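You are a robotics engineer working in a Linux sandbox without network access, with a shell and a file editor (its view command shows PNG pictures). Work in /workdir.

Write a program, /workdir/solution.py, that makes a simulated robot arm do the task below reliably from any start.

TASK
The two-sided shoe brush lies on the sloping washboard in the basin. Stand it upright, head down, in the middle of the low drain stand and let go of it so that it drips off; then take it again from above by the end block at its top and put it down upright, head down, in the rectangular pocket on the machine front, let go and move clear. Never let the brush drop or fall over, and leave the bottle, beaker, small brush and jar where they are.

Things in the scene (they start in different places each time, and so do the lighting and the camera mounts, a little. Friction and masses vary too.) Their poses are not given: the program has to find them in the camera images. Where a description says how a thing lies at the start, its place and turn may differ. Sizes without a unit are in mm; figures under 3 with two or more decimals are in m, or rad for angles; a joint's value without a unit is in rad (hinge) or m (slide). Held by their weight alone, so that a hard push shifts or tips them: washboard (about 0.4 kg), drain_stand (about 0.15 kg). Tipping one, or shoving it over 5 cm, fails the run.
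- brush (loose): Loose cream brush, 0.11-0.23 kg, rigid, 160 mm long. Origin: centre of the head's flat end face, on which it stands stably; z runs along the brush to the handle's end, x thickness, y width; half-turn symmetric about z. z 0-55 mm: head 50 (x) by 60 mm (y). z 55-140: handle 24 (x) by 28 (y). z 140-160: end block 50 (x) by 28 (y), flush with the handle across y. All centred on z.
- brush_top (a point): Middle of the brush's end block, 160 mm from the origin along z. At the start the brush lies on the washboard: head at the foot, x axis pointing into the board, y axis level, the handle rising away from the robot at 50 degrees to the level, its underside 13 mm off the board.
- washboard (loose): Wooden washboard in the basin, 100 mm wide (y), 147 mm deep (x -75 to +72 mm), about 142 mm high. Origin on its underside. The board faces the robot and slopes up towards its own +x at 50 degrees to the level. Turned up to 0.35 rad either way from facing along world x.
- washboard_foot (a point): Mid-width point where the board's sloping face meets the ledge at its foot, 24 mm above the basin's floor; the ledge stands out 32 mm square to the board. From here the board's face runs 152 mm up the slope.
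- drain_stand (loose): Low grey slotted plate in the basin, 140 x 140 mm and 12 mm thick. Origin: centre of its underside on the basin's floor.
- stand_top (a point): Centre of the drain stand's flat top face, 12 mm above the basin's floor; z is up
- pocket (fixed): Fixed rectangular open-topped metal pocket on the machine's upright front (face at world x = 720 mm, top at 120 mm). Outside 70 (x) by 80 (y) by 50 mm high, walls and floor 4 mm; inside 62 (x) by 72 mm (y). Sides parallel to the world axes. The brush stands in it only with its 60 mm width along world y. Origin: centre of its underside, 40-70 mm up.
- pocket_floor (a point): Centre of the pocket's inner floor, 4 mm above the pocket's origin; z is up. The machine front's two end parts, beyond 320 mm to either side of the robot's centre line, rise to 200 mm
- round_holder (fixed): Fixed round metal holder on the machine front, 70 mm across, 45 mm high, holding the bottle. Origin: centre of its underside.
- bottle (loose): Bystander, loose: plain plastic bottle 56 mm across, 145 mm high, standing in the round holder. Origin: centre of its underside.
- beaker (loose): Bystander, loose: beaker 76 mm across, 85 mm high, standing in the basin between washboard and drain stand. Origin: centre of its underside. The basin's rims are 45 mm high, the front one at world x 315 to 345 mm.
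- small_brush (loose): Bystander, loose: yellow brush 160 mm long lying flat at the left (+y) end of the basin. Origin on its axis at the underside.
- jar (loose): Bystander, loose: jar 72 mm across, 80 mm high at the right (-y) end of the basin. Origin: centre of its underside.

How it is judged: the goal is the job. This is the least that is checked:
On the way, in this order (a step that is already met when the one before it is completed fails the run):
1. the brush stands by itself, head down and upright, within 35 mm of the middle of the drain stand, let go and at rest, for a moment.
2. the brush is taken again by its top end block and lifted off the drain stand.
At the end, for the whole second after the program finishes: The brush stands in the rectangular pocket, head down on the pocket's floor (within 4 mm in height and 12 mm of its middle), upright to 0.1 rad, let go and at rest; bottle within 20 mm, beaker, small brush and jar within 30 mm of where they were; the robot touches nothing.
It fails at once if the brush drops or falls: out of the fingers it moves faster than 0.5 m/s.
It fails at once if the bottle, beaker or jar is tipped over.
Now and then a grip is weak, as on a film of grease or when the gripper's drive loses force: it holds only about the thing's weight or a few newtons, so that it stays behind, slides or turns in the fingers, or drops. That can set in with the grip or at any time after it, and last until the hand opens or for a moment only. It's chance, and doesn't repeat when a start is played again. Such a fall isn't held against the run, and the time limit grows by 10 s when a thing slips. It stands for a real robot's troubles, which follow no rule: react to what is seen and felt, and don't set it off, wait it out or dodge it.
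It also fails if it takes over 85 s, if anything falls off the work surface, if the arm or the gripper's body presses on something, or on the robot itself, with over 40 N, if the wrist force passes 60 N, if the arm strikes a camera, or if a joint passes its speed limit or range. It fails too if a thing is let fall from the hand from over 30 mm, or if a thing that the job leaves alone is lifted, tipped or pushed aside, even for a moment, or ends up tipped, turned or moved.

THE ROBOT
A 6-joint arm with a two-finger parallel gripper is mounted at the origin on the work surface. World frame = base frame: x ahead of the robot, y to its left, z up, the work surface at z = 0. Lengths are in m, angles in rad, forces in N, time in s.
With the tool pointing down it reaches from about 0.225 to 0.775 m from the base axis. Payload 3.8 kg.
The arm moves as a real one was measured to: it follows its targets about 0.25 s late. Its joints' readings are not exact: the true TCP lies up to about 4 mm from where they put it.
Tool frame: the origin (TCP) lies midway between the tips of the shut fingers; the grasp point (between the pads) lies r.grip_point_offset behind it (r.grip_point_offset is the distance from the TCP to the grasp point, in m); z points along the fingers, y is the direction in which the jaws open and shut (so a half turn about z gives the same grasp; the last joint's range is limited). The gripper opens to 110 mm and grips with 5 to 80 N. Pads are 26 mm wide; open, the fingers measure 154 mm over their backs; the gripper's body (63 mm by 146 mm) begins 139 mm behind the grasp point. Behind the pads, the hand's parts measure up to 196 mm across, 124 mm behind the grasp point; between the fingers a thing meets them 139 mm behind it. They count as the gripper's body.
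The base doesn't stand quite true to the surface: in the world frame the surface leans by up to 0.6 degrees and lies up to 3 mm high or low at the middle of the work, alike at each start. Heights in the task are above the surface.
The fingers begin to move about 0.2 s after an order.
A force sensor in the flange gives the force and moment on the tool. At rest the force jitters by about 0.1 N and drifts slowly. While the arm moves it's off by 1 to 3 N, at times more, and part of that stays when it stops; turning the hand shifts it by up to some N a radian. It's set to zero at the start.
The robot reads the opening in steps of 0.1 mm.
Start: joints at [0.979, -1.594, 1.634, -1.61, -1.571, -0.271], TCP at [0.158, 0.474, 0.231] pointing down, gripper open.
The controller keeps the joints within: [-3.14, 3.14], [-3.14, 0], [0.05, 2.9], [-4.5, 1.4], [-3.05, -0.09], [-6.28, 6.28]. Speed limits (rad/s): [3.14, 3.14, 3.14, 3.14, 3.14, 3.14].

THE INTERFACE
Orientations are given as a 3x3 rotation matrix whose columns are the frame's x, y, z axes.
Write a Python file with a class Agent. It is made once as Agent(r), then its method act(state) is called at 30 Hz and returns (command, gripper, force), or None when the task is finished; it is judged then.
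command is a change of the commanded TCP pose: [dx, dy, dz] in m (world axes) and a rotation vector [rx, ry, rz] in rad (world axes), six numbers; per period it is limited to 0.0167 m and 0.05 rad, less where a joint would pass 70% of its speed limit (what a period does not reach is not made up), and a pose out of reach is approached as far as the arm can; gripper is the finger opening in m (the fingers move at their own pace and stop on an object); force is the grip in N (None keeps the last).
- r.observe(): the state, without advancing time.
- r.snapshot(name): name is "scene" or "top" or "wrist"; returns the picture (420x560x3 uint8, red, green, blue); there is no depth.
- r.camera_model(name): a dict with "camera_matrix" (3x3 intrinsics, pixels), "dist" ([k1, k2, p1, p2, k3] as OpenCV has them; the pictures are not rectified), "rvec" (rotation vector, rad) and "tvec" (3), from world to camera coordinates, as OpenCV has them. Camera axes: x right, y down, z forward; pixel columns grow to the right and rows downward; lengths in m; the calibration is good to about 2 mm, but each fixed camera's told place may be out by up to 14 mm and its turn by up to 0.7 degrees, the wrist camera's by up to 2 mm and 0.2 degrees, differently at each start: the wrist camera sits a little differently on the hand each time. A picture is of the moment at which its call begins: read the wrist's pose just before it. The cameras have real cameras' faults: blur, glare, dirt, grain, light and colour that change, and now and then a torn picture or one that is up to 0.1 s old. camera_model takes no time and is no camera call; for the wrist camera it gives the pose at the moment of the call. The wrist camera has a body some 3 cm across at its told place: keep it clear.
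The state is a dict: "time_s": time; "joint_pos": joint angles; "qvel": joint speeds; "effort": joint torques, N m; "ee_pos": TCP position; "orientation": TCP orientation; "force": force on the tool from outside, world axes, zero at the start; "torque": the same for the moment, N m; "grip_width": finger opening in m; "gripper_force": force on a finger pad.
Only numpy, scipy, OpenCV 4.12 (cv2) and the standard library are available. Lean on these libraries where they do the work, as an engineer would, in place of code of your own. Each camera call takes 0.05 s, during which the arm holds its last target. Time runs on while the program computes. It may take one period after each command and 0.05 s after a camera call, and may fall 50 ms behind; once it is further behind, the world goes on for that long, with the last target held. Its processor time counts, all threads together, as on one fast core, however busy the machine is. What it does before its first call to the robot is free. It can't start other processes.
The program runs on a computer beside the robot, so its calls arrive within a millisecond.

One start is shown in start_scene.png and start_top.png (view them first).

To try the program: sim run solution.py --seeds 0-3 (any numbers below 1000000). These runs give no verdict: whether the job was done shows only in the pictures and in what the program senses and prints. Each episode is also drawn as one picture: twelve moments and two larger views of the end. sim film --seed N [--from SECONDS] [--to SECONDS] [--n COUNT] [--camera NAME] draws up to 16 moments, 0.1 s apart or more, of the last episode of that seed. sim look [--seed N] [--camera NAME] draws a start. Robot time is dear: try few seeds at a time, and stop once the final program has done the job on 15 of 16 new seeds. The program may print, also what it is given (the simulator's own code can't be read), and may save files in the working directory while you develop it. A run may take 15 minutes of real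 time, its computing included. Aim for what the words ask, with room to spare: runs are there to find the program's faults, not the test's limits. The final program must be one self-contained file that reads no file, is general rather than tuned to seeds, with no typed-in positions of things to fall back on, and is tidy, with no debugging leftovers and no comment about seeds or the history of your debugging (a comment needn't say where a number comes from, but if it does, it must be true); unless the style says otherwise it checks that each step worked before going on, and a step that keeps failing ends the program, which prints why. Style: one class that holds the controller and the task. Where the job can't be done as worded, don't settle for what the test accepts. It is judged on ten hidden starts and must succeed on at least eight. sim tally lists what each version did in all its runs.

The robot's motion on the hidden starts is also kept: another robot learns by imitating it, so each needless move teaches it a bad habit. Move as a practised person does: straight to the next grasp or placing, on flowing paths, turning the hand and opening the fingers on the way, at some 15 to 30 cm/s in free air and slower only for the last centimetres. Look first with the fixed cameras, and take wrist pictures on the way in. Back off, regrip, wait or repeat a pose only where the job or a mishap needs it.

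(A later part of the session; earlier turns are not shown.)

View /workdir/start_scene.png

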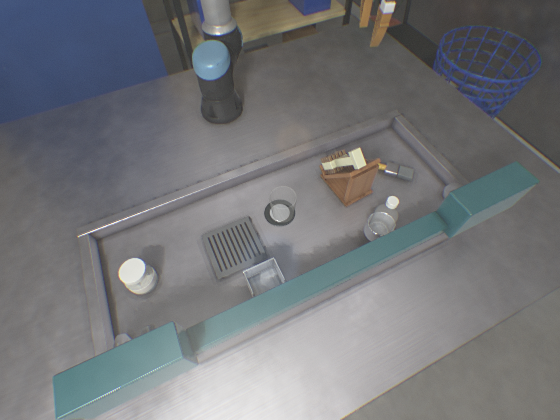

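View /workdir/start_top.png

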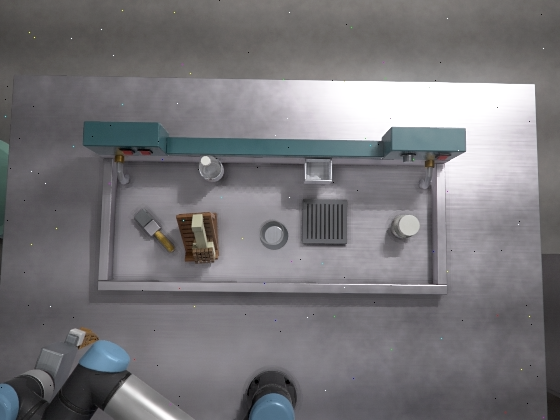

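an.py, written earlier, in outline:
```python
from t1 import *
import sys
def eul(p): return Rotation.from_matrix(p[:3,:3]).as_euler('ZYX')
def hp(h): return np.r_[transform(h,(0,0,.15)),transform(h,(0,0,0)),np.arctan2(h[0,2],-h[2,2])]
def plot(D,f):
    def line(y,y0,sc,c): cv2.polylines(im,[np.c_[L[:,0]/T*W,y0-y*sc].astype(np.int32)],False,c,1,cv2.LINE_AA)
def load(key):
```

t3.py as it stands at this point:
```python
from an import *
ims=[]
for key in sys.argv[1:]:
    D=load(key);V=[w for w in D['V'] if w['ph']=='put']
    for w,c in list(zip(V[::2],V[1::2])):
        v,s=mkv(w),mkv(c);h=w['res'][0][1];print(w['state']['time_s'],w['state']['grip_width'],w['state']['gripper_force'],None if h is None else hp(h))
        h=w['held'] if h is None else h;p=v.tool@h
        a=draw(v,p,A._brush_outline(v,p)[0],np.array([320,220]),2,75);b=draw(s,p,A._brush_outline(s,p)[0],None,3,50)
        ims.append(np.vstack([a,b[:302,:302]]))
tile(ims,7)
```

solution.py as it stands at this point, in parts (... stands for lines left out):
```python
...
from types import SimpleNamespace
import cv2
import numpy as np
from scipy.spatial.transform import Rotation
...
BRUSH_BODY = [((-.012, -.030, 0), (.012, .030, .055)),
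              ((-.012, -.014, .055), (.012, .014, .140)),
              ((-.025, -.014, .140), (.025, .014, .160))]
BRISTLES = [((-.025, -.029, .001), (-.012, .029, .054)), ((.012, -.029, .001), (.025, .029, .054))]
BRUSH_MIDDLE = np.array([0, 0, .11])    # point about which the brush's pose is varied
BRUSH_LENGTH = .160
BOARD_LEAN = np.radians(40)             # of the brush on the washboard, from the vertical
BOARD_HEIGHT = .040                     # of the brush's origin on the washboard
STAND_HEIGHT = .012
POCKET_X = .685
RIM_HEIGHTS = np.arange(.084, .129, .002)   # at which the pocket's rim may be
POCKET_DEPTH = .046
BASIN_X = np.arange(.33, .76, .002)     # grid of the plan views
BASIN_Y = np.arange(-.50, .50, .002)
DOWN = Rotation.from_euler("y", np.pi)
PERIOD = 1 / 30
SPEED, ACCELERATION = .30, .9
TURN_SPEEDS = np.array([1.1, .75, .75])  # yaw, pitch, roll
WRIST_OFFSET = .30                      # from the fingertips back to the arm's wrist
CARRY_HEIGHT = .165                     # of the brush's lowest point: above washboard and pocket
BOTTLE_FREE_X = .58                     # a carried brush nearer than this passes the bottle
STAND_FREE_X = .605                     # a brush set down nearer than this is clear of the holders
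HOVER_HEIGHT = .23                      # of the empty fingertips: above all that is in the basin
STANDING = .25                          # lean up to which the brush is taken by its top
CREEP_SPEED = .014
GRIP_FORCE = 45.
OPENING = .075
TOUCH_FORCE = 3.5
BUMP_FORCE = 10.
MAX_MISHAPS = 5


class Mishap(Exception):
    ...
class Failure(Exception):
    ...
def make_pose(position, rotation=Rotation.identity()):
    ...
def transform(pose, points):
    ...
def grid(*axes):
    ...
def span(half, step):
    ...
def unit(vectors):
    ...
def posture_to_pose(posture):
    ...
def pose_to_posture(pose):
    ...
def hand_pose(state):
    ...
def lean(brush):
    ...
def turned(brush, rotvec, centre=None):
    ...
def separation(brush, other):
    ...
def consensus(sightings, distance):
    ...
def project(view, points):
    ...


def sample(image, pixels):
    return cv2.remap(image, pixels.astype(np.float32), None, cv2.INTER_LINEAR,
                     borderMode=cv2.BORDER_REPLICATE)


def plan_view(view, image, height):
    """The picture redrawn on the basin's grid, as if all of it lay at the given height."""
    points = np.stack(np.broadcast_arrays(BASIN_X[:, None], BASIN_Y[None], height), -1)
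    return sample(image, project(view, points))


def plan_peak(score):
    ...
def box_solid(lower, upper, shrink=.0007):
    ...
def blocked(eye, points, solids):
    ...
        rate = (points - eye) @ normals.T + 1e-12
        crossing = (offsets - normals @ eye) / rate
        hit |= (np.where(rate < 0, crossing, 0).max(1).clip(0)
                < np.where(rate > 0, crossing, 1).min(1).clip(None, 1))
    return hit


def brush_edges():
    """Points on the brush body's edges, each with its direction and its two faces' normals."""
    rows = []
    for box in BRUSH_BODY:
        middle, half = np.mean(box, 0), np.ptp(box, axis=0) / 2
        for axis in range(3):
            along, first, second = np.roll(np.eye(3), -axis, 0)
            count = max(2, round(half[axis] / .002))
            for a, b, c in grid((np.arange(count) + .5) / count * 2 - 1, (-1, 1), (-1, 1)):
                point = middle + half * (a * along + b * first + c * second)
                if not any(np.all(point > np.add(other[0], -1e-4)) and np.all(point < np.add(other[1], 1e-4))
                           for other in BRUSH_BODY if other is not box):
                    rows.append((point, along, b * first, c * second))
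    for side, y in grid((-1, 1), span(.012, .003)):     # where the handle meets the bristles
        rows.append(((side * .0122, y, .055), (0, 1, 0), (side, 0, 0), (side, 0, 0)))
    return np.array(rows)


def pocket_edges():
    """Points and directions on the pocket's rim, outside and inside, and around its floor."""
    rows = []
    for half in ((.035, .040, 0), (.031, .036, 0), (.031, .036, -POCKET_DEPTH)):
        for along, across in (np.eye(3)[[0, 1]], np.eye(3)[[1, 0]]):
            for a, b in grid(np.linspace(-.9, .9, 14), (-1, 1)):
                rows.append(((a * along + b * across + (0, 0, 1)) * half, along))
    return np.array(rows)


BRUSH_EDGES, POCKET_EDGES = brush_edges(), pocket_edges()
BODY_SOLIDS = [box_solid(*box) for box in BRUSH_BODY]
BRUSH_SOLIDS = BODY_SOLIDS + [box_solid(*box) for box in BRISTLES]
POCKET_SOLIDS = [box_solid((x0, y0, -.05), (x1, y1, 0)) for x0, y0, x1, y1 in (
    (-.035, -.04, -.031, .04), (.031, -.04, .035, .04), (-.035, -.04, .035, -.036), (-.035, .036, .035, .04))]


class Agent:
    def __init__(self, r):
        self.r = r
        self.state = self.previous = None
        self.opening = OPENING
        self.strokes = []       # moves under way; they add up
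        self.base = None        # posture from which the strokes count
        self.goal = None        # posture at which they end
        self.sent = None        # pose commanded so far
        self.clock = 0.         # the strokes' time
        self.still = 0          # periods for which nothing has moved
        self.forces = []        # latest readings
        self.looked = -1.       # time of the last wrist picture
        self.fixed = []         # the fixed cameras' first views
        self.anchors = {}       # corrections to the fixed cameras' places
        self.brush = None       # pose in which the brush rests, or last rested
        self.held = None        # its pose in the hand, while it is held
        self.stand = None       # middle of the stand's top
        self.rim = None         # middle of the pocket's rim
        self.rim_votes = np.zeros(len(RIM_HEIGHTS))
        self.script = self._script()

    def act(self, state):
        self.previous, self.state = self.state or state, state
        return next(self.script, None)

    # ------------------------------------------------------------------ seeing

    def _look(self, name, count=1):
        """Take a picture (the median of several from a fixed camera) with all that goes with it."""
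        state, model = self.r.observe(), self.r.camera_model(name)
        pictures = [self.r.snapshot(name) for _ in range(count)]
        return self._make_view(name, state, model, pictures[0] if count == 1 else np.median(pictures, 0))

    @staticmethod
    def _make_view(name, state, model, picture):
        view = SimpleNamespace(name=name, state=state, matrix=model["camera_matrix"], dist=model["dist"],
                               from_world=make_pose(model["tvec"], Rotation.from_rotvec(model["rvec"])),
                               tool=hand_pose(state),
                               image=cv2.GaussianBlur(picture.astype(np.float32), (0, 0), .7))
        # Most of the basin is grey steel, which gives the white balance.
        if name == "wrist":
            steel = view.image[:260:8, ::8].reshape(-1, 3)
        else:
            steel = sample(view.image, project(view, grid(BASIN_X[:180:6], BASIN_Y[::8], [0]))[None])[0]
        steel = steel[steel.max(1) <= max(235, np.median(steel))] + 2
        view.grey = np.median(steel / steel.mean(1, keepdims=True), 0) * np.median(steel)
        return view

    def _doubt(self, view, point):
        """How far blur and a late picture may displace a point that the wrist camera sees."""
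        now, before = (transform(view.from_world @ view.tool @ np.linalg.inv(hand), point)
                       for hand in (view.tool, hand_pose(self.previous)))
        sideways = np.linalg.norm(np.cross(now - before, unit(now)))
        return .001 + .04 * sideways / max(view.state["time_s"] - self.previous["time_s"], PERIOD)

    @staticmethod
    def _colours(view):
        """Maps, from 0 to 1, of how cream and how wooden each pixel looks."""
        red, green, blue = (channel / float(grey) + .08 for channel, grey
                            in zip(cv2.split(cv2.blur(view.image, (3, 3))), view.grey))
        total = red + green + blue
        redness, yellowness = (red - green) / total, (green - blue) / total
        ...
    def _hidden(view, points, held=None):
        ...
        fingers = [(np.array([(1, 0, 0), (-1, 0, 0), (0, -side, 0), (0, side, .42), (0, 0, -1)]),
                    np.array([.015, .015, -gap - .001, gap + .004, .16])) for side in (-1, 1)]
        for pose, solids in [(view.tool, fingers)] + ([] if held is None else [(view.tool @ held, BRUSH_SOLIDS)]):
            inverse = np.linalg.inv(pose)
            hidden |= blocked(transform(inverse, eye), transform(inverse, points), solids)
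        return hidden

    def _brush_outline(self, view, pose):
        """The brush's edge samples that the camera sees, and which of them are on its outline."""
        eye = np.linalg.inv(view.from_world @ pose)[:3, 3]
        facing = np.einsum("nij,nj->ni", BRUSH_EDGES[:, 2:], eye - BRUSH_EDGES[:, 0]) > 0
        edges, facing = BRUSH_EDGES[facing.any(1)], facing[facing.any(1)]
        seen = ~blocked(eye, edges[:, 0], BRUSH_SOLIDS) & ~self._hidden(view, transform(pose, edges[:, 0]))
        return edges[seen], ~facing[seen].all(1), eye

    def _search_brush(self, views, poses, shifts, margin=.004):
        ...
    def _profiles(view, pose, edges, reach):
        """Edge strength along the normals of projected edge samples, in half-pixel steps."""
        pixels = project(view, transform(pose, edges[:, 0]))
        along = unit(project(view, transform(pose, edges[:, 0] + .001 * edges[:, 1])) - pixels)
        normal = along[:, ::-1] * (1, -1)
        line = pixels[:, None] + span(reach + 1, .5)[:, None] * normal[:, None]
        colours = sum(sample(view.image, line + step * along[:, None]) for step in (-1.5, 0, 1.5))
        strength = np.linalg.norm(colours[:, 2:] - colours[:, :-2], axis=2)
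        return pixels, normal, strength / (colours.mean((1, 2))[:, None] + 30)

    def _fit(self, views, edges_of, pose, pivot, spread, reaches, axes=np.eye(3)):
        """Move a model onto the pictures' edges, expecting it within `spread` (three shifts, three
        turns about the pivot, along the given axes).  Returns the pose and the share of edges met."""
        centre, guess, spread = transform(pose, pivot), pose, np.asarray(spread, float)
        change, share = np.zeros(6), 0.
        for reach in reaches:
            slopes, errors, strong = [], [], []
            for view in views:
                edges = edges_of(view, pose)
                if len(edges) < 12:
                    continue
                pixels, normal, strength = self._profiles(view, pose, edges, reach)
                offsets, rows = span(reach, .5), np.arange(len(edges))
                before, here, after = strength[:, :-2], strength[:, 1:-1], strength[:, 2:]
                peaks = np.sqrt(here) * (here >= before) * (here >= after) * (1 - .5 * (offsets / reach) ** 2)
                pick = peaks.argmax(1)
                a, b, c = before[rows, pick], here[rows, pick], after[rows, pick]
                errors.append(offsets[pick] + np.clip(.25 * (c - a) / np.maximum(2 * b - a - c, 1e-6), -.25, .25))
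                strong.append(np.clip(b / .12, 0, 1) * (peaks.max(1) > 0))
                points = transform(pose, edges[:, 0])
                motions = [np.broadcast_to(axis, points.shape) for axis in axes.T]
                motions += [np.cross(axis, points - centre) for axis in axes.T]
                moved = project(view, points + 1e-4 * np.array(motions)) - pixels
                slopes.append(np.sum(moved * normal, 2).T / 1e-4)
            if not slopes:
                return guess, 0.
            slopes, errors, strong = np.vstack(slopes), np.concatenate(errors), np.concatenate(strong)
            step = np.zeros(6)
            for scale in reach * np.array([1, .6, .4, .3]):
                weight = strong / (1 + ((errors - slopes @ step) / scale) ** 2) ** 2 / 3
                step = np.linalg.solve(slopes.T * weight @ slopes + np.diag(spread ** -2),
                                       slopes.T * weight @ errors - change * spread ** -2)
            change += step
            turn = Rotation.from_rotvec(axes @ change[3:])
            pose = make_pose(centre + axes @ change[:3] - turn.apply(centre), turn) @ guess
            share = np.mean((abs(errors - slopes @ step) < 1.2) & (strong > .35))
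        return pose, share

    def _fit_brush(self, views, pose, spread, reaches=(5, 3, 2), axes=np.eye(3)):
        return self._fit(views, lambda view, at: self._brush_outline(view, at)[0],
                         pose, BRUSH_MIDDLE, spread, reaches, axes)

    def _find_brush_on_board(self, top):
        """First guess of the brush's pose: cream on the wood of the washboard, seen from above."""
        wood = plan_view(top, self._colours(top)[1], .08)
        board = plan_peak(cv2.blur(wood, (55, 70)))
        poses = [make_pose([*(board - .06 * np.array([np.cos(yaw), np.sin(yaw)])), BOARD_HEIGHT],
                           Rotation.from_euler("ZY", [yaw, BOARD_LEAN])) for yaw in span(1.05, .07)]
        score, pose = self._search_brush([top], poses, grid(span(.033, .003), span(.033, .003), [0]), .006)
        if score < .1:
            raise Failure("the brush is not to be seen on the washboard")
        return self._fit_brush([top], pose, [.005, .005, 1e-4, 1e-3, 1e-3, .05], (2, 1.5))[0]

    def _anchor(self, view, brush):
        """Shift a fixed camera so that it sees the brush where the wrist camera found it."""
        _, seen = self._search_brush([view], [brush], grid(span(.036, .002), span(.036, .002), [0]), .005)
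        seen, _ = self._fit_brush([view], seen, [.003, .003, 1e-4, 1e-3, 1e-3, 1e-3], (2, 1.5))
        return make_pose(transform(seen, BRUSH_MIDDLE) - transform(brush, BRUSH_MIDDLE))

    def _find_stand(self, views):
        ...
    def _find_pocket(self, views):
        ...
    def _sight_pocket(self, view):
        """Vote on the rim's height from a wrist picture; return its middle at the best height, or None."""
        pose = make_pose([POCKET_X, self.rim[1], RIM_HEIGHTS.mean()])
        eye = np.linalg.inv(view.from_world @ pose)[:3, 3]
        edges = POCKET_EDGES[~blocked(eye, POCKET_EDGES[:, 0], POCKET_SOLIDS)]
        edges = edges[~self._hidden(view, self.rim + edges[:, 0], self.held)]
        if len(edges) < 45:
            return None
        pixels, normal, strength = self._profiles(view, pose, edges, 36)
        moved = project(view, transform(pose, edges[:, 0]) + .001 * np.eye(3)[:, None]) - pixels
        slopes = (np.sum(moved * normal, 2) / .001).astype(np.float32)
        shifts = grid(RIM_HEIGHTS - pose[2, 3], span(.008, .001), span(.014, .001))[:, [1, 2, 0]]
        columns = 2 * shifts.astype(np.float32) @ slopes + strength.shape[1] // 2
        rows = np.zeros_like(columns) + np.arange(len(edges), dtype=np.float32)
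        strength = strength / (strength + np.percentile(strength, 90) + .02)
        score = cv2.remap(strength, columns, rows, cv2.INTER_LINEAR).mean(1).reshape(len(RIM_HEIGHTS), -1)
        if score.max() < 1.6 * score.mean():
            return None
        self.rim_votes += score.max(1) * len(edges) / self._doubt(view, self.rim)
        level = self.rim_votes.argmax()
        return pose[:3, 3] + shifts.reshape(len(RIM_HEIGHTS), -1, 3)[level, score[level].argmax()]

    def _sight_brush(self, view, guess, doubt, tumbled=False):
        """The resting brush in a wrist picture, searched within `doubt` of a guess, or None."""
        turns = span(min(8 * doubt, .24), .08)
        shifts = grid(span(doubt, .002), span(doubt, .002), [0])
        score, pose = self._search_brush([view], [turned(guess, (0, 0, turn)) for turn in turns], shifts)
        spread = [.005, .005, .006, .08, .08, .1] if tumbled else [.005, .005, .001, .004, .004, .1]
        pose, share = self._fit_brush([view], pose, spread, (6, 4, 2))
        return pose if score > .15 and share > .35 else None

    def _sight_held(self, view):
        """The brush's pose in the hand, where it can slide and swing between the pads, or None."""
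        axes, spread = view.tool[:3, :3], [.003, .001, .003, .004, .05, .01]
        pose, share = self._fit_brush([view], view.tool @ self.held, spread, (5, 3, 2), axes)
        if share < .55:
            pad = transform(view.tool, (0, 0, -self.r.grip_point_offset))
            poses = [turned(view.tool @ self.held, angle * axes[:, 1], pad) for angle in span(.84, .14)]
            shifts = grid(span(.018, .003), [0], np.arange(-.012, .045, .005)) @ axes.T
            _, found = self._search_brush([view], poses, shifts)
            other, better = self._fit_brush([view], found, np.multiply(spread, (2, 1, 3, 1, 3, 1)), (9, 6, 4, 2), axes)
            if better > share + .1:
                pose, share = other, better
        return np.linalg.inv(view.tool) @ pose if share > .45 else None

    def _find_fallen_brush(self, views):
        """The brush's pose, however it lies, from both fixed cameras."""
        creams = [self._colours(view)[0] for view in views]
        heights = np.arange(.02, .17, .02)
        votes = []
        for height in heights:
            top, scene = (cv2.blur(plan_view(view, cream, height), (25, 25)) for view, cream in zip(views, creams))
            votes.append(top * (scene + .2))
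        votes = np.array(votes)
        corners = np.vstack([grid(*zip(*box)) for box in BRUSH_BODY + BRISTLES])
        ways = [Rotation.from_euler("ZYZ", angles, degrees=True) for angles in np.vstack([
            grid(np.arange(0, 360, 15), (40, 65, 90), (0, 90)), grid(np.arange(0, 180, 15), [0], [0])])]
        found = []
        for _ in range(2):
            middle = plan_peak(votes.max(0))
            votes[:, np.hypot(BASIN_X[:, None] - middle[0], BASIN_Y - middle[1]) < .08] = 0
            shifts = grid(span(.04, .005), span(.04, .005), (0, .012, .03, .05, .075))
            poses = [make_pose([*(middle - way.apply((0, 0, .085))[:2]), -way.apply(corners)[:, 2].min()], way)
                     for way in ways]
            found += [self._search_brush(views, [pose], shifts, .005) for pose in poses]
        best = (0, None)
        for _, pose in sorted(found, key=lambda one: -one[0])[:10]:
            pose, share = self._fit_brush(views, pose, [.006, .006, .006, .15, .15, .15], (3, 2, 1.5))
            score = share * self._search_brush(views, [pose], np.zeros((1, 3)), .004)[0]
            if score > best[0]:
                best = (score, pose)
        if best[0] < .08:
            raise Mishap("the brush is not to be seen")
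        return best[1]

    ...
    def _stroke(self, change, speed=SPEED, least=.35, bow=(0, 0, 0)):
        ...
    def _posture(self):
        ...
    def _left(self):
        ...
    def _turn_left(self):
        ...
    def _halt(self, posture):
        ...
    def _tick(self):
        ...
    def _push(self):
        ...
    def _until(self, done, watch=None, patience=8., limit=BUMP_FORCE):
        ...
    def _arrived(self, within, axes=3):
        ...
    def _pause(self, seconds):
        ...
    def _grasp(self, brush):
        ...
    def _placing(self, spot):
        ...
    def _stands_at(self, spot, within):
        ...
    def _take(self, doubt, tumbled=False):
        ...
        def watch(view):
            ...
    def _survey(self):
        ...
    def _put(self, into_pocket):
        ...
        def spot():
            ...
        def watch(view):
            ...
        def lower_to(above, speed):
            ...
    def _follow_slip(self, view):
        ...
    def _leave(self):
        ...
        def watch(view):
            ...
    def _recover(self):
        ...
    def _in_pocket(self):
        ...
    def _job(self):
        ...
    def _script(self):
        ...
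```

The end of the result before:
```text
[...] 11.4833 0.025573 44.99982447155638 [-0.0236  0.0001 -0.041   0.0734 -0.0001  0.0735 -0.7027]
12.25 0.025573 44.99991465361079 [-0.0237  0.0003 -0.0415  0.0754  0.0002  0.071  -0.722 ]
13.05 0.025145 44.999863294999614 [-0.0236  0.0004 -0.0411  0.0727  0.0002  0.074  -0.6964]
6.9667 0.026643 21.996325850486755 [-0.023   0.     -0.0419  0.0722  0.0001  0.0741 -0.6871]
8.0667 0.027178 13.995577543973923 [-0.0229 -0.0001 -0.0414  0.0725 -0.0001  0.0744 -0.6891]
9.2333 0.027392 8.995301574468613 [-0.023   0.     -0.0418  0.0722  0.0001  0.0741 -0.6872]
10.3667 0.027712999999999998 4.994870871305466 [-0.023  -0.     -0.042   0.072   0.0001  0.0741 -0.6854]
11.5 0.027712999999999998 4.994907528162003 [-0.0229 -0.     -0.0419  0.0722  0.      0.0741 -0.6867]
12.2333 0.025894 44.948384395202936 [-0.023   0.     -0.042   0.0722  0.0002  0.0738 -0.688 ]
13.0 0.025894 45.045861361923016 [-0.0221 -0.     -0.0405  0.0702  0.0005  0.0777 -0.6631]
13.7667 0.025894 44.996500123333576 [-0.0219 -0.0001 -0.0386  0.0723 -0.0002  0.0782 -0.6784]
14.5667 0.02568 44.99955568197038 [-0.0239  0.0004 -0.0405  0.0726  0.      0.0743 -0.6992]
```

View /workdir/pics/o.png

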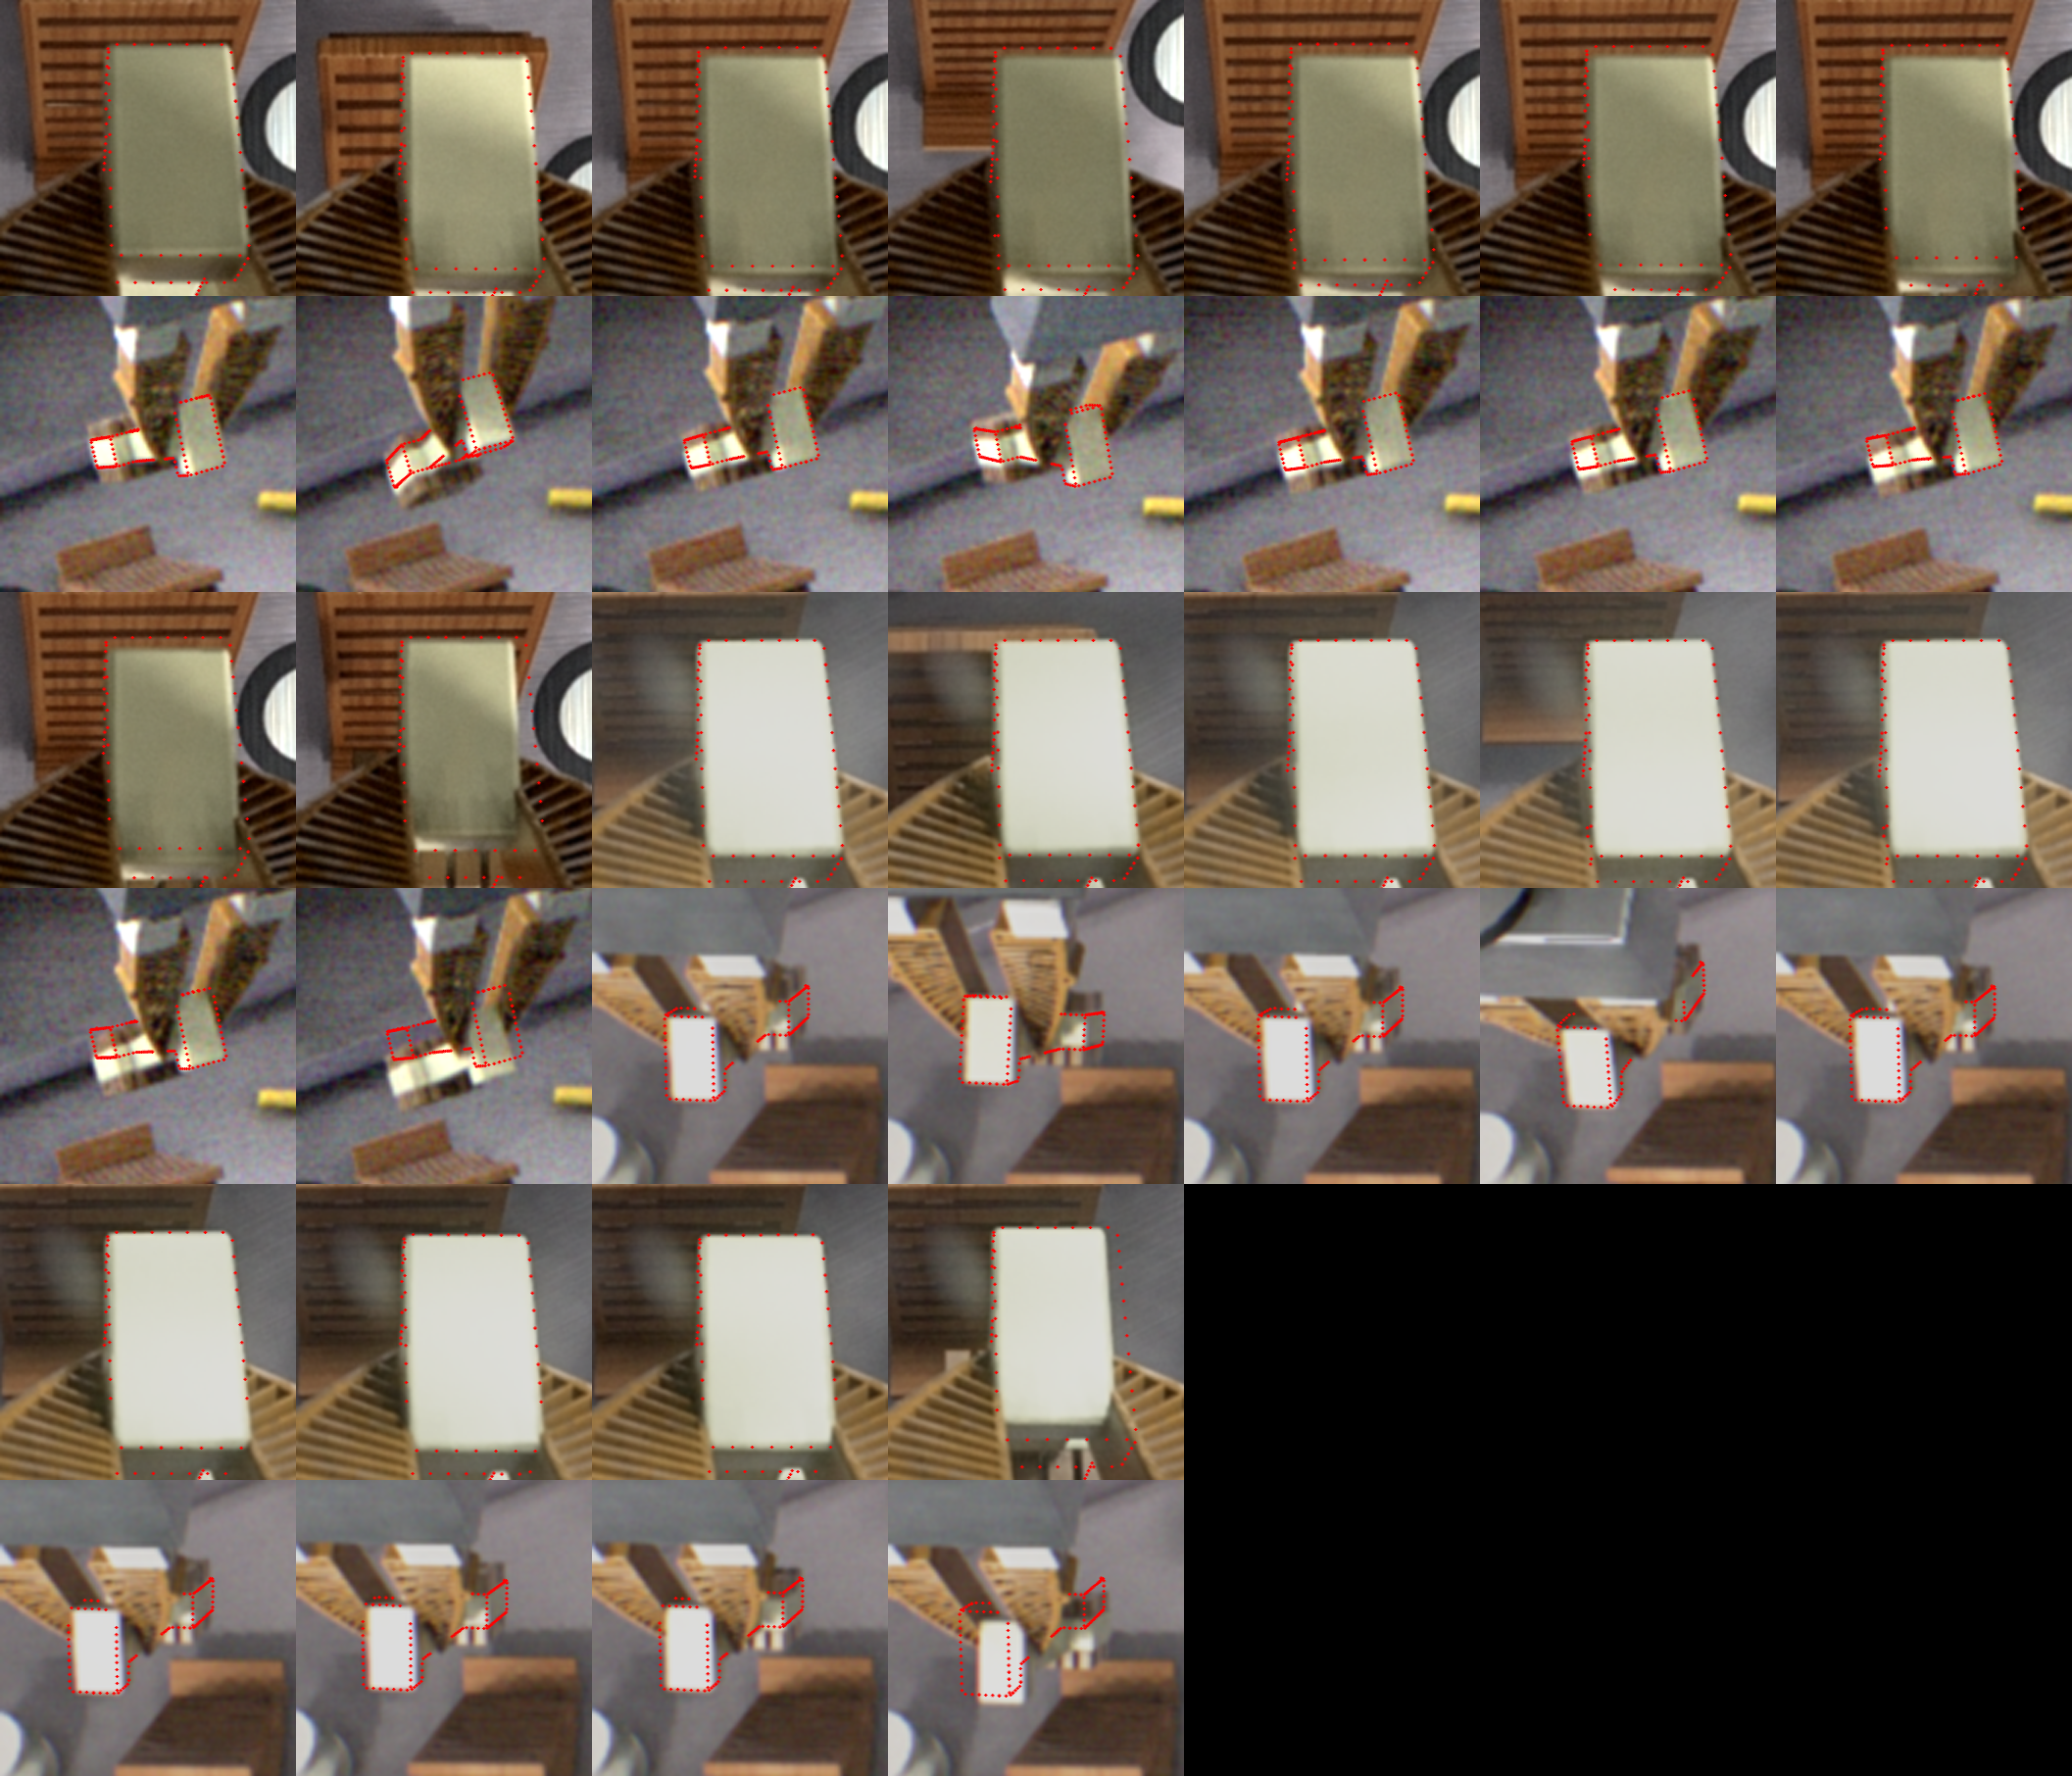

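```bash
cd /workdir; cat > ed.py <<'E'
s=open('solution.py').read()
def sub(a,b):
    global s
    assert a in s,a
    s=s.replace(a,b,1)
def between(a,b,new):
    global s
    i=s.index(a);j=s.index(b,i) if b else len(s)
    s=s[:i]+new+s[j:]
def save(): open('solution.py','w').write(s)
E
python3 - <<'E'
exec(open('ed.py').read())
between('def brush_edges','def pocket_edges','''def brush_edges():
    """Points on the brush body's edges, each with its direction and its two faces' normals."""
    rows = []
    for box in BRUSH_BODY:
        middle, half = np.mean(box, 0), np.ptp(box, axis=0) / 2
        for axis in range(3):
            along, first, second = np.roll(np.eye(3), -axis, 0)
            count = round(half[axis] / (.0012 if box is BRUSH_BODY[-1] else .0025))
            for a, b, c in grid((np.arange(count) + .5) / count * 2 - 1, (-1, 1), (-1, 1)):
                point = middle + half * (a * along + b * first + c * second)
                if not any(np.all(point > np.add(other[0], -1e-4)) and np.all(point < np.add(other[1], 1e-4))
                           for other in BRUSH_BODY if other is not box):
                    rows.append((point, along, b * first, c * second))
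    for side, y in grid((-1, 1), span(.012, .003)):     # where the handle meets the bristles
        rows.append(((side * .0122, y, .055), (0, 1, 0), (side, 0, 0), (0, 0, -1)))
    return np.array(rows)


''')
sub('''BRUSH_SOLIDS = BODY_SOLIDS + [box_solid(*box) for box in BRISTLES]''','''BRISTLE_SOLIDS = [box_solid(*box) for box in BRISTLES]
BRUSH_SOLIDS = BODY_SOLIDS + BRISTLE_SOLIDS''')
sub('''def plan_view''','''def pixel_slopes(view, points, motions):
    """How fast the points' pixels move with each of several motions: (motion, point, 2)."""
    return (project(view, points + 1e-4 * motions) - project(view, points)) / 1e-4


def plan_view''')
between('''        view.grey = np''','    def _doubt','''        grey = np.median(steel / steel.mean(1, keepdims=True), 0) * np.median(steel)
        # Maps, from 0 to 1, of how cream and how wooden each pixel looks.
        red, green, blue = (channel / float(level) + .08 for channel, level
                            in zip(cv2.split(cv2.blur(view.image, (3, 3))), grey))
        total = red + green + blue
        redness, yellowness = (red - green) / total, (green - blue) / total
        view.cream = (np.clip(yellowness / .02 - .3, 0, 1) * np.clip(2 - abs(redness) / .02, 0, 1)
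                      * np.clip(4 - yellowness / .04, 0, 1))
        view.wood = np.clip(redness / .03 - .5, 0, 1)
        view.brushness = view.cream - .5 * view.wood
        return view

''')
between('''    @staticmethod
    def _colours''','''    @staticmethod
    def _hidden''','')
s=s.replace('self._colours(top)[1]','top.wood').replace('        creams = [self._colours(view)[0] for view in views]\n','').replace('plan_view(view, cream, height), (25, 25)) for view, cream in zip(views, creams))','plan_view(view, view.cream, height), (25, 25)) for view in views)')
between('    def _brush_outline','''    @staticmethod
    def _profiles''','''    def _brush_outline(self, view, pose, margin=.002):
        """The brush's edge samples that the camera sees, a step of `margin` outwards across each,
        and at which of them that step leaves the cream body."""
        eye = np.linalg.inv(view.from_world @ pose)[:3, 3]
        edges = BRUSH_EDGES[(np.einsum("nij,nj->ni", BRUSH_EDGES[:, 2:], eye - BRUSH_EDGES[:, 0]) > 0).any(1)]
        edges = edges[~blocked(eye, edges[:, 0], BRUSH_SOLIDS) & ~self._hidden(view, transform(pose, edges[:, 0]))]
        points, along, first, second = edges.transpose(1, 0, 2)
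        out = unit(np.cross(along, points - eye))
        out *= margin * np.sign(np.sum(out * (first + second), 1, keepdims=True))
        ray = unit(points + out - eye)
        outline = (~blocked(eye, points + out + .2 * ray, BODY_SOLIDS)
                   | blocked(eye, points + out + .008 * ray, BRISTLE_SOLIDS))
        return edges, out, outline

    def _search_brush(self, views, poses, shifts, margin=.004):
        """Move each pose by the shift that best puts cream inside its outline and none outside.
        Returns (score, pose) pairs, best first."""
        found = []
        for pose in poses:
            score = np.zeros(len(shifts))
            for view in views:
                edges, out, outline = self._brush_outline(view, pose, margin)
                points, out = edges[outline, 0], out[outline]
                if len(points) < 8:
                    continue
                pairs = transform(pose, np.vstack([points - out, points + out]))
                slopes = pixel_slopes(view, pairs, np.eye(3)[:, None]).reshape(3, -1)
                pixels = project(view, pairs) + (shifts @ slopes).reshape(len(shifts), -1, 2)
                inside, outside = np.split(sample(view.brushness, pixels), 2, 1)
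                score += (inside - outside).sum(1) / (len(points) + 15) / len(views)
            found.append((score.max(), make_pose(shifts[score.argmax()]) @ pose))
        return sorted(found, key=lambda one: -one[0])

''')
sub('''        return pixels, normal, strength / (colours.mean((1, 2))[:, None] + 30)''','''        return line[:, 1:-1], normal, strength / (colours.mean((1, 2))[:, None] + 30)''')
between('    def _fit(self','    def _find_brush_on_board','''    def _match_edges(self, view, pose, reach):
        """For the brush's edge samples: world points, normals in the picture, how many pixels along
        them the picture's edge lies, and how far that match is to be trusted."""
        edges, out, outline = self._brush_outline(view, pose)
        if len(edges) < 12:
            return None
        points, offsets, rows = transform(pose, edges[:, 0]), span(reach, .5), np.arange(len(edges))
        line, normal, strength = self._profiles(view, pose, edges, reach)
        outward = np.sign(np.sum(pixel_slopes(view, points, out @ pose[:3, :3].T) * normal, 1, keepdims=True))
        step = (normal * outward * (3 if view.name == "wrist" else 1.5))[:, None]
        inside, outside = (sample(view.brushness, line[:, 1:-1] + side * step) for side in (-1, 1))
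        fitting = np.where(outline[:, None], inside - outside, .5 * np.maximum(inside, outside))
        before, here, after = strength[:, :-2], strength[:, 1:-1], strength[:, 2:]
        trust = np.sqrt(here / (here + .2)) * np.clip(.1 + fitting / .6, .05, 1) * (here >= before) * (here >= after)
        pick = (trust * (1 - .4 * (offsets / reach) ** 2)).argmax(1)
        a, b, c = before[rows, pick], here[rows, pick], after[rows, pick]
        errors = offsets[pick] + np.clip(.25 * (c - a) / np.maximum(2 * b - a - c, 1e-6), -.25, .25)
        return points, normal, errors, trust[rows, pick], outline

    def _fit_brush(self, views, guess, spread, reaches, axes=np.eye(3), centre=None):
        """Move the brush onto the pictures' edges, expecting it within `spread` of the guess (three
        shifts and three turns on the given axes).  Returns the pose and the share of its outline met."""
        centre = transform(guess, BRUSH_MIDDLE) if centre is None else centre
        pose, change, stiffness = guess, np.zeros(6), np.asarray(spread, float) ** -2
        for reach in reaches:
            rows = []
            for view in views:
                match = self._match_edges(view, pose, reach)
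                if match is not None:
                    points, normal, *rest = match
                    motions = np.array([np.broadcast_to(axis, points.shape) for axis in axes.T]
                                       + [np.cross(axis, points - centre) for axis in axes.T])
                    rows.append((np.sum(pixel_slopes(view, points, motions) * normal, 2).T, *rest))
            if not rows:
                return guess, 0.
            slopes, errors, trust, outline = map(np.concatenate, zip(*rows))
            step = np.zeros(6)
            for scale in reach * np.array([1.5, 1, .7, .5]):
                weight = trust / (1 + ((errors - slopes @ step) / scale) ** 2) ** 2 / 2
                step = np.linalg.solve(slopes.T * weight @ slopes + np.diag(stiffness),
                                       slopes.T * weight @ errors - stiffness * change)
            change += step
            pose = make_pose(axes @ change[:3]) @ turned(guess, axes @ change[3:], centre)
        met = np.exp(-(errors - slopes @ step) ** 2 / 3) * np.clip(trust / .35, 0, 1)
        return pose, met[outline].sum() / (outline.sum() + 5)

''')
sub('''        score, pose = self._search_brush([top], poses, grid(span(.033, .003), span(.033, .003), [0]), .006)''','''        score, pose = self._search_brush([top], poses, grid(span(.033, .003), span(.033, .003), [0]), .006)[0]''')
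sub('[0]), .005)\n        seen','[0]), .005)[0]\n        seen')
sub('''        pixels, normal, strength = self._profiles(view, pose, edges, 36)
        moved = project(view, transform(pose, edges[:, 0]) + .001 * np.eye(3)[:, None]) - pixels
        slopes = (np.sum(moved * normal, 2) / .001).astype(np.float32)
''','''        _, normal, strength = self._profiles(view, pose, edges, 36)
        slopes = np.sum(pixel_slopes(view, transform(pose, edges[:, 0]), np.eye(3)[:, None]) * normal, 2)
''')
sub('2 * shifts.astype(np.float32) @ slopes','2 * shifts.astype(np.float32) @ slopes.astype(np.float32)')
sub('''        score, pose = self._search_brush([view], [turned(guess, (0, 0, turn)) for turn in turns], shifts)''','''        _, pose = self._search_brush([view], [turned(guess, (0, 0, turn)) for turn in turns], shifts)[0]''')
sub('score > .15 and share > .35','share > .3')
between('    def _sight_held','    def _find_fallen','''    def _sight_held(self, view):
        """The brush's pose in the hand, where it can slide and swing between the pads, or None."""
        axes, guess = view.tool[:3, :3], view.tool @ self.held
        pad = transform(view.tool, (0, 0, -self.r.grip_point_offset))
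        spread = [.003, .001, .003, .004, .1, .01]
        pose, share = self._fit_brush([view], guess, spread, (8, 4, 2), axes, pad)
        if share < .7:
            poses = [turned(guess, angle * axes[:, 1], pad) for angle in span(.8, .1)]
            shifts = grid(span(.016, .002), [0], np.arange(-.008, .04, .004)) @ axes.T
            for _, start in self._search_brush([view], poses, shifts, .002)[:4]:
                other, better = self._fit_brush([view], start, spread, (6, 4, 2), axes, pad)
                if better > share + .03:
                    pose, share = other, better
        self.share = share
        return np.linalg.inv(view.tool) @ pose if share > .35 else None

''')
sub('found += [self._search_brush(views, [pose], shifts, .005) for pose in poses]','found += self._search_brush(views, poses, shifts, .005)')
sub('''            pose, share = self._fit_brush(views, pose, [.006, .006, .006, .15, .15, .15], (3, 2, 1.5))
            score = share * self._search_brush(views, [pose], np.zeros((1, 3)), .004)[0]
''','''            pose, score = self._fit_brush(views, pose, [.006, .006, .006, .15, .15, .15], (3, 2, 1.5))
''')
save()
E
cat > t3.py <<'E'
from an import *
from types import SimpleNamespace
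A.r=SimpleNamespace(grip_point_offset=.0189)
ims=[]
for key in sys.argv[1:]:
    D=load(key);V=[w for w in D['V'] if w['ph']=='put']
    for w,c in list(zip(V[::2],V[1::2])):
        t=time.time();v=mkv(w);t1=time.time();s=mkv(c);A.held=w['held'];t2=time.time();h=A._sight_held(v);print(w['state']['time_s'],None if h is None else hp(h),round(A.share,2),round(t1-t,3),round(time.time()-t2,3))
        h=w['held'] if h is None else h;p=v.tool@h
        a=draw(v,p,A._brush_outline(v,p)[0],np.array([320,235]),2,75);b=draw(s,p,A._brush_outline(s,p)[0],None,3,50)
        ims.append(np.vstack([a,b[:302,:302]]))
tile(ims,7)
E
OMP_NUM_THREADS=1 python3 t3.py 018_583 902_767
```

View /workdir/pics/o.png

```text
5.4833 [-0.0235 -0.0002 -0.0395  0.0729  0.0001  0.0754 -0.6985] 0.73 0.01 0.006
6.5833 [-0.0215  0.0001 -0.041   0.0649 -0.0001  0.0817 -0.6139] 0.73 0.007 0.046
7.6833 [-0.0208  0.0003 -0.0443  0.0384 -0.0001  0.0934 -0.4062] 0.7 0.006 0.05
8.8167 [-0.0212  0.0003 -0.0455  0.039  -0.0001  0.0919 -0.4129] 0.74 0.006 0.051
9.9833 [-0.0207  0.0003 -0.0443  0.0389 -0.0003  0.0933 -0.409 ] 0.7 0.006 0.047
10.7167 [-0.0208  0.0001 -0.043   0.0635 -0.0001  0.0811 -0.5969] 0.79 0.006 0.044
11.4833 [-0.0199  0.0001 -0.0402  0.0451 -0.0003  0.095  -0.4482] 0.76 0.006 0.047
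12.25 [-0.0199  0.0002 -0.0381  0.0431  0.      0.098  -0.4334] 0.76 0.005 0.047
13.05 [-0.0189  0.0001 -0.0198  0.0401 -0.0001  0.1181 -0.4044] 0.81 0.005 0.046
6.9667 [-0.0231  0.0001 -0.0422  0.0724  0.0002  0.0735 -0.6898] 0.61 0.009 0.049
8.0667 [-0.0229 -0.0001 -0.0415  0.0732  0.      0.0737 -0.6952] 0.73 0.006 0.006
9.2333 [-0.023   0.0001 -0.0421  0.0724  0.0001  0.0737 -0.6891] 0.61 0.006 0.052
10.3667 [-0.023  -0.0001 -0.042   0.072  -0.0001  0.0742 -0.6853] 0.61 0.006 0.049
11.5 [-0.023   0.0001 -0.0422  0.0724  0.0002  0.0736 -0.6893] 0.58 0.006 0.051
12.2333 [-0.0231  0.0001 -0.0422  0.0726  0.0003  0.0733 -0.6919] 0.72 0.005 0.005
13.0 [-0.022  -0.0002 -0.0399  0.0703  0.0004  0.0784 -0.6627] 0.74 0.005 0.005
13.7667 [-0.0215 -0.0001 -0.0376  0.0683  0.0005  0.0826 -0.6418] 0.72 0.005 0.006
14.5667 [-0.0218 -0.     -0.0205  0.0864 -0.0001  0.0833 -0.8065] 0.62 0.005 0.045
```

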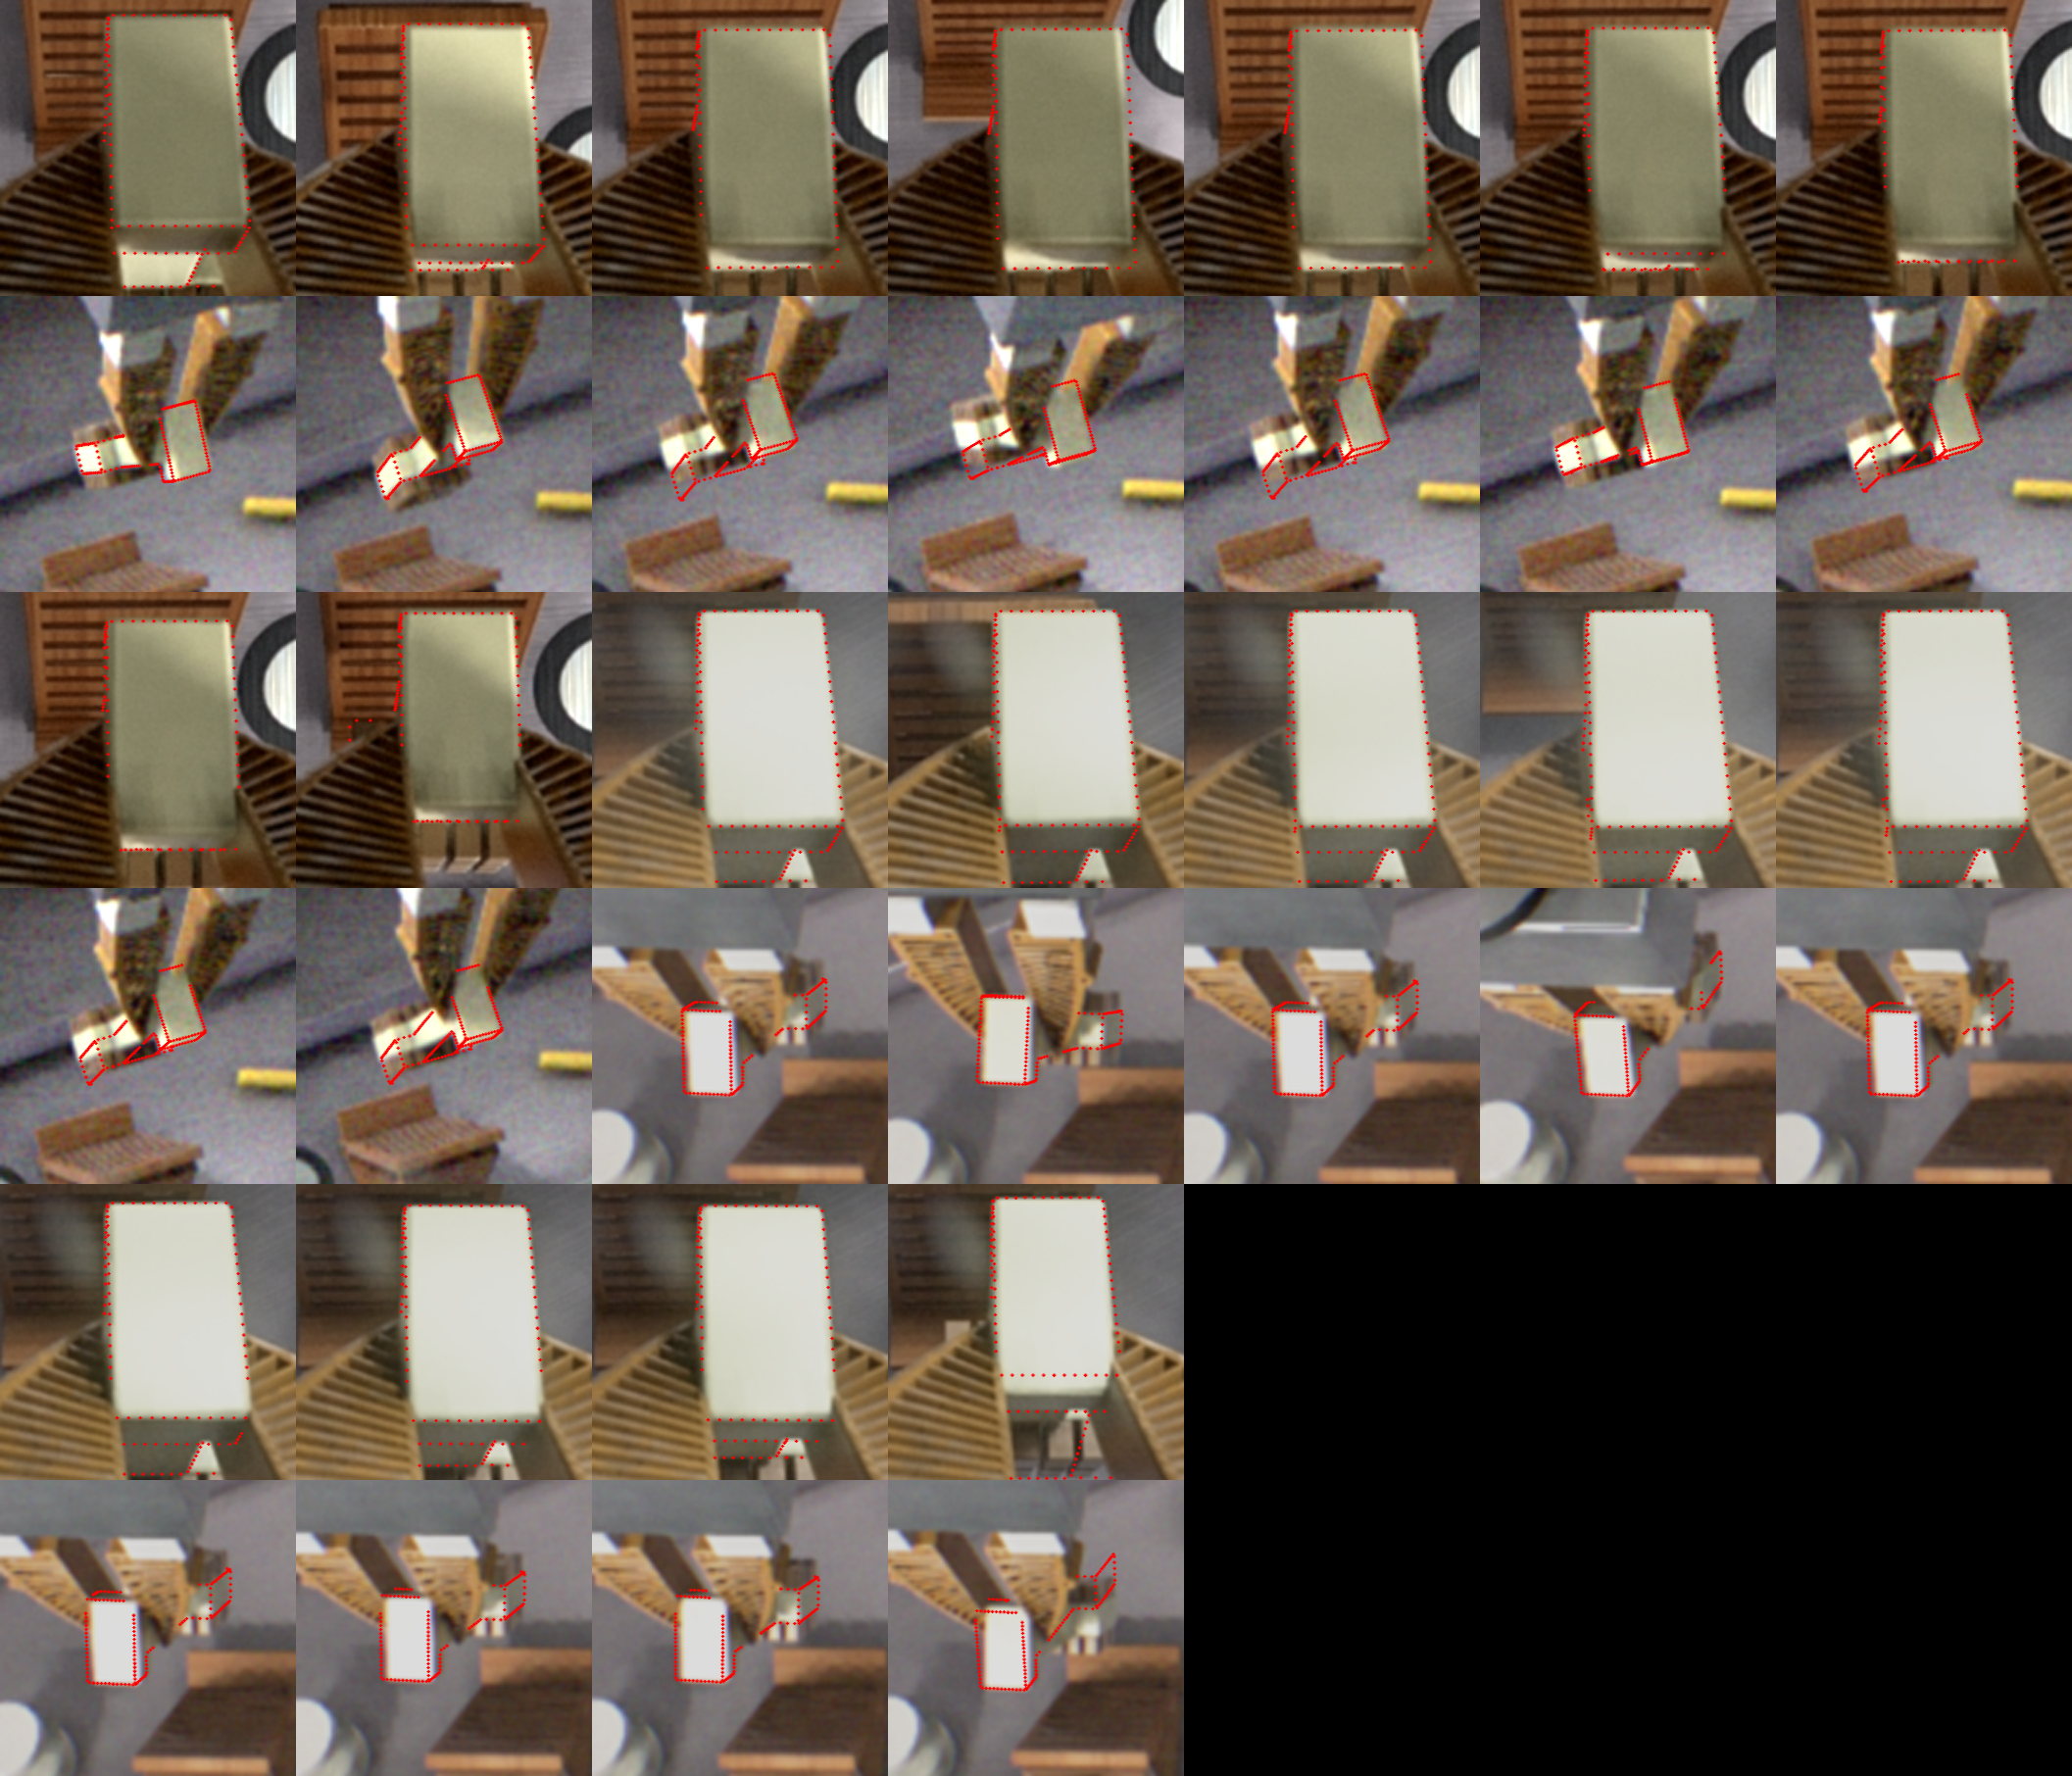

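```bash
cd /workdir; cat > inj.py <<'E'

_tk=Agent._take
def _take(s,*a):
    if s.nput==0: return (yield from _tk(s,*a))
    yield from s._pause(.6)
    s.brush=s._sight_brush(s._look('wrist'),s.brush,.008)
    for pitch,h in ((-.58,.118),(-.48,.128),(-.38,.12),(-.28,.135),(-.18,.122),(-.05,.14),(.15,.125)):
        p=np.array([0,0,0,np.arctan2(s.brush[1,0],s.brush[0,0]),pitch,0]);p[:3]=transform(s.brush,(0,0,h))+.0189*posture_to_pose(p)[:3,2]
        s._stroke(p-s.goal);yield from s._until(lambda:not s.strokes);yield from s._pause(.3)
        s.opening=0;yield from s._pause(.45);s.ph='gt';s._look('wrist');s._look('scene');s.ph='x'
        s.opening=.05;yield from s._pause(.25)
    raise Failure('probe')
Agent._take=_take
E
python3 - <<'E'
exec(open('ed.py').read())
sub('GRIP_FORCE = 45.','GRIP_FORCE = 25.')
sub('if share < .7:','if share < .45:')
save()
E
cat solution.py devtail.py inj.py > dev.py; sim run dev.py --seeds 9-11
```

```text
seed 9: ran (20.4 s)
  peaks (forces smoothed over 0.04 s; joint_speed as a share of its limit): {'wrist_N': 6.47, 'joint_speed': 0.24}
  printed:
    358_248
      put down at [-0.0151  0.0001 -0.0015] 
    Stopped: probe.
    take 0.3 put 3.4 stand [ 0.62  -0.29   0.012] rim [ 0.686 -0.162  0.116]
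      final [-0.0818 -0.1295 -0.0591] lean 0.004
seed 10: ran (21.55 s, 0.12 s of it while the program computed)
  peaks (forces smoothed over 0.04 s; joint_speed as a share of its limit): {'wrist_N': 9.07, 'joint_speed': 0.32}
  printed:
    553_936
      put down at [ 0.0002 -0.     -0.0011] 
    Stopped: probe.
    take 0.5 put 5.5 stand [0.504 0.174 0.012] rim [ 0.682 -0.18   0.12 ]
      final [-0.1774  0.3521 -0.0634] lean 0.001
seed 11: ran (21.28 s)
  peaks (forces smoothed over 0.04 s; joint_speed as a share of its limit): {'wrist_N': 8.3, 'joint_speed': 0.28}
  printed:
    123_385
      put down at [ 0.0001 -0.0001 -0.0002] 
    Stopped: probe.
    take 0.3 put 5.2 stand [0.564 0.212 0.012] rim [ 0.686 -0.092  0.106]
      final [-0.1217  0.3037 -0.0484] lean 0.003
seed 9 drawn, picture: /workdir/pics/film_26_9.png
seed 10 drawn, picture: /workdir/pics/film_26_10.png
seed 11 drawn, picture: /workdir/pics/film_26_11.png
3 run
```

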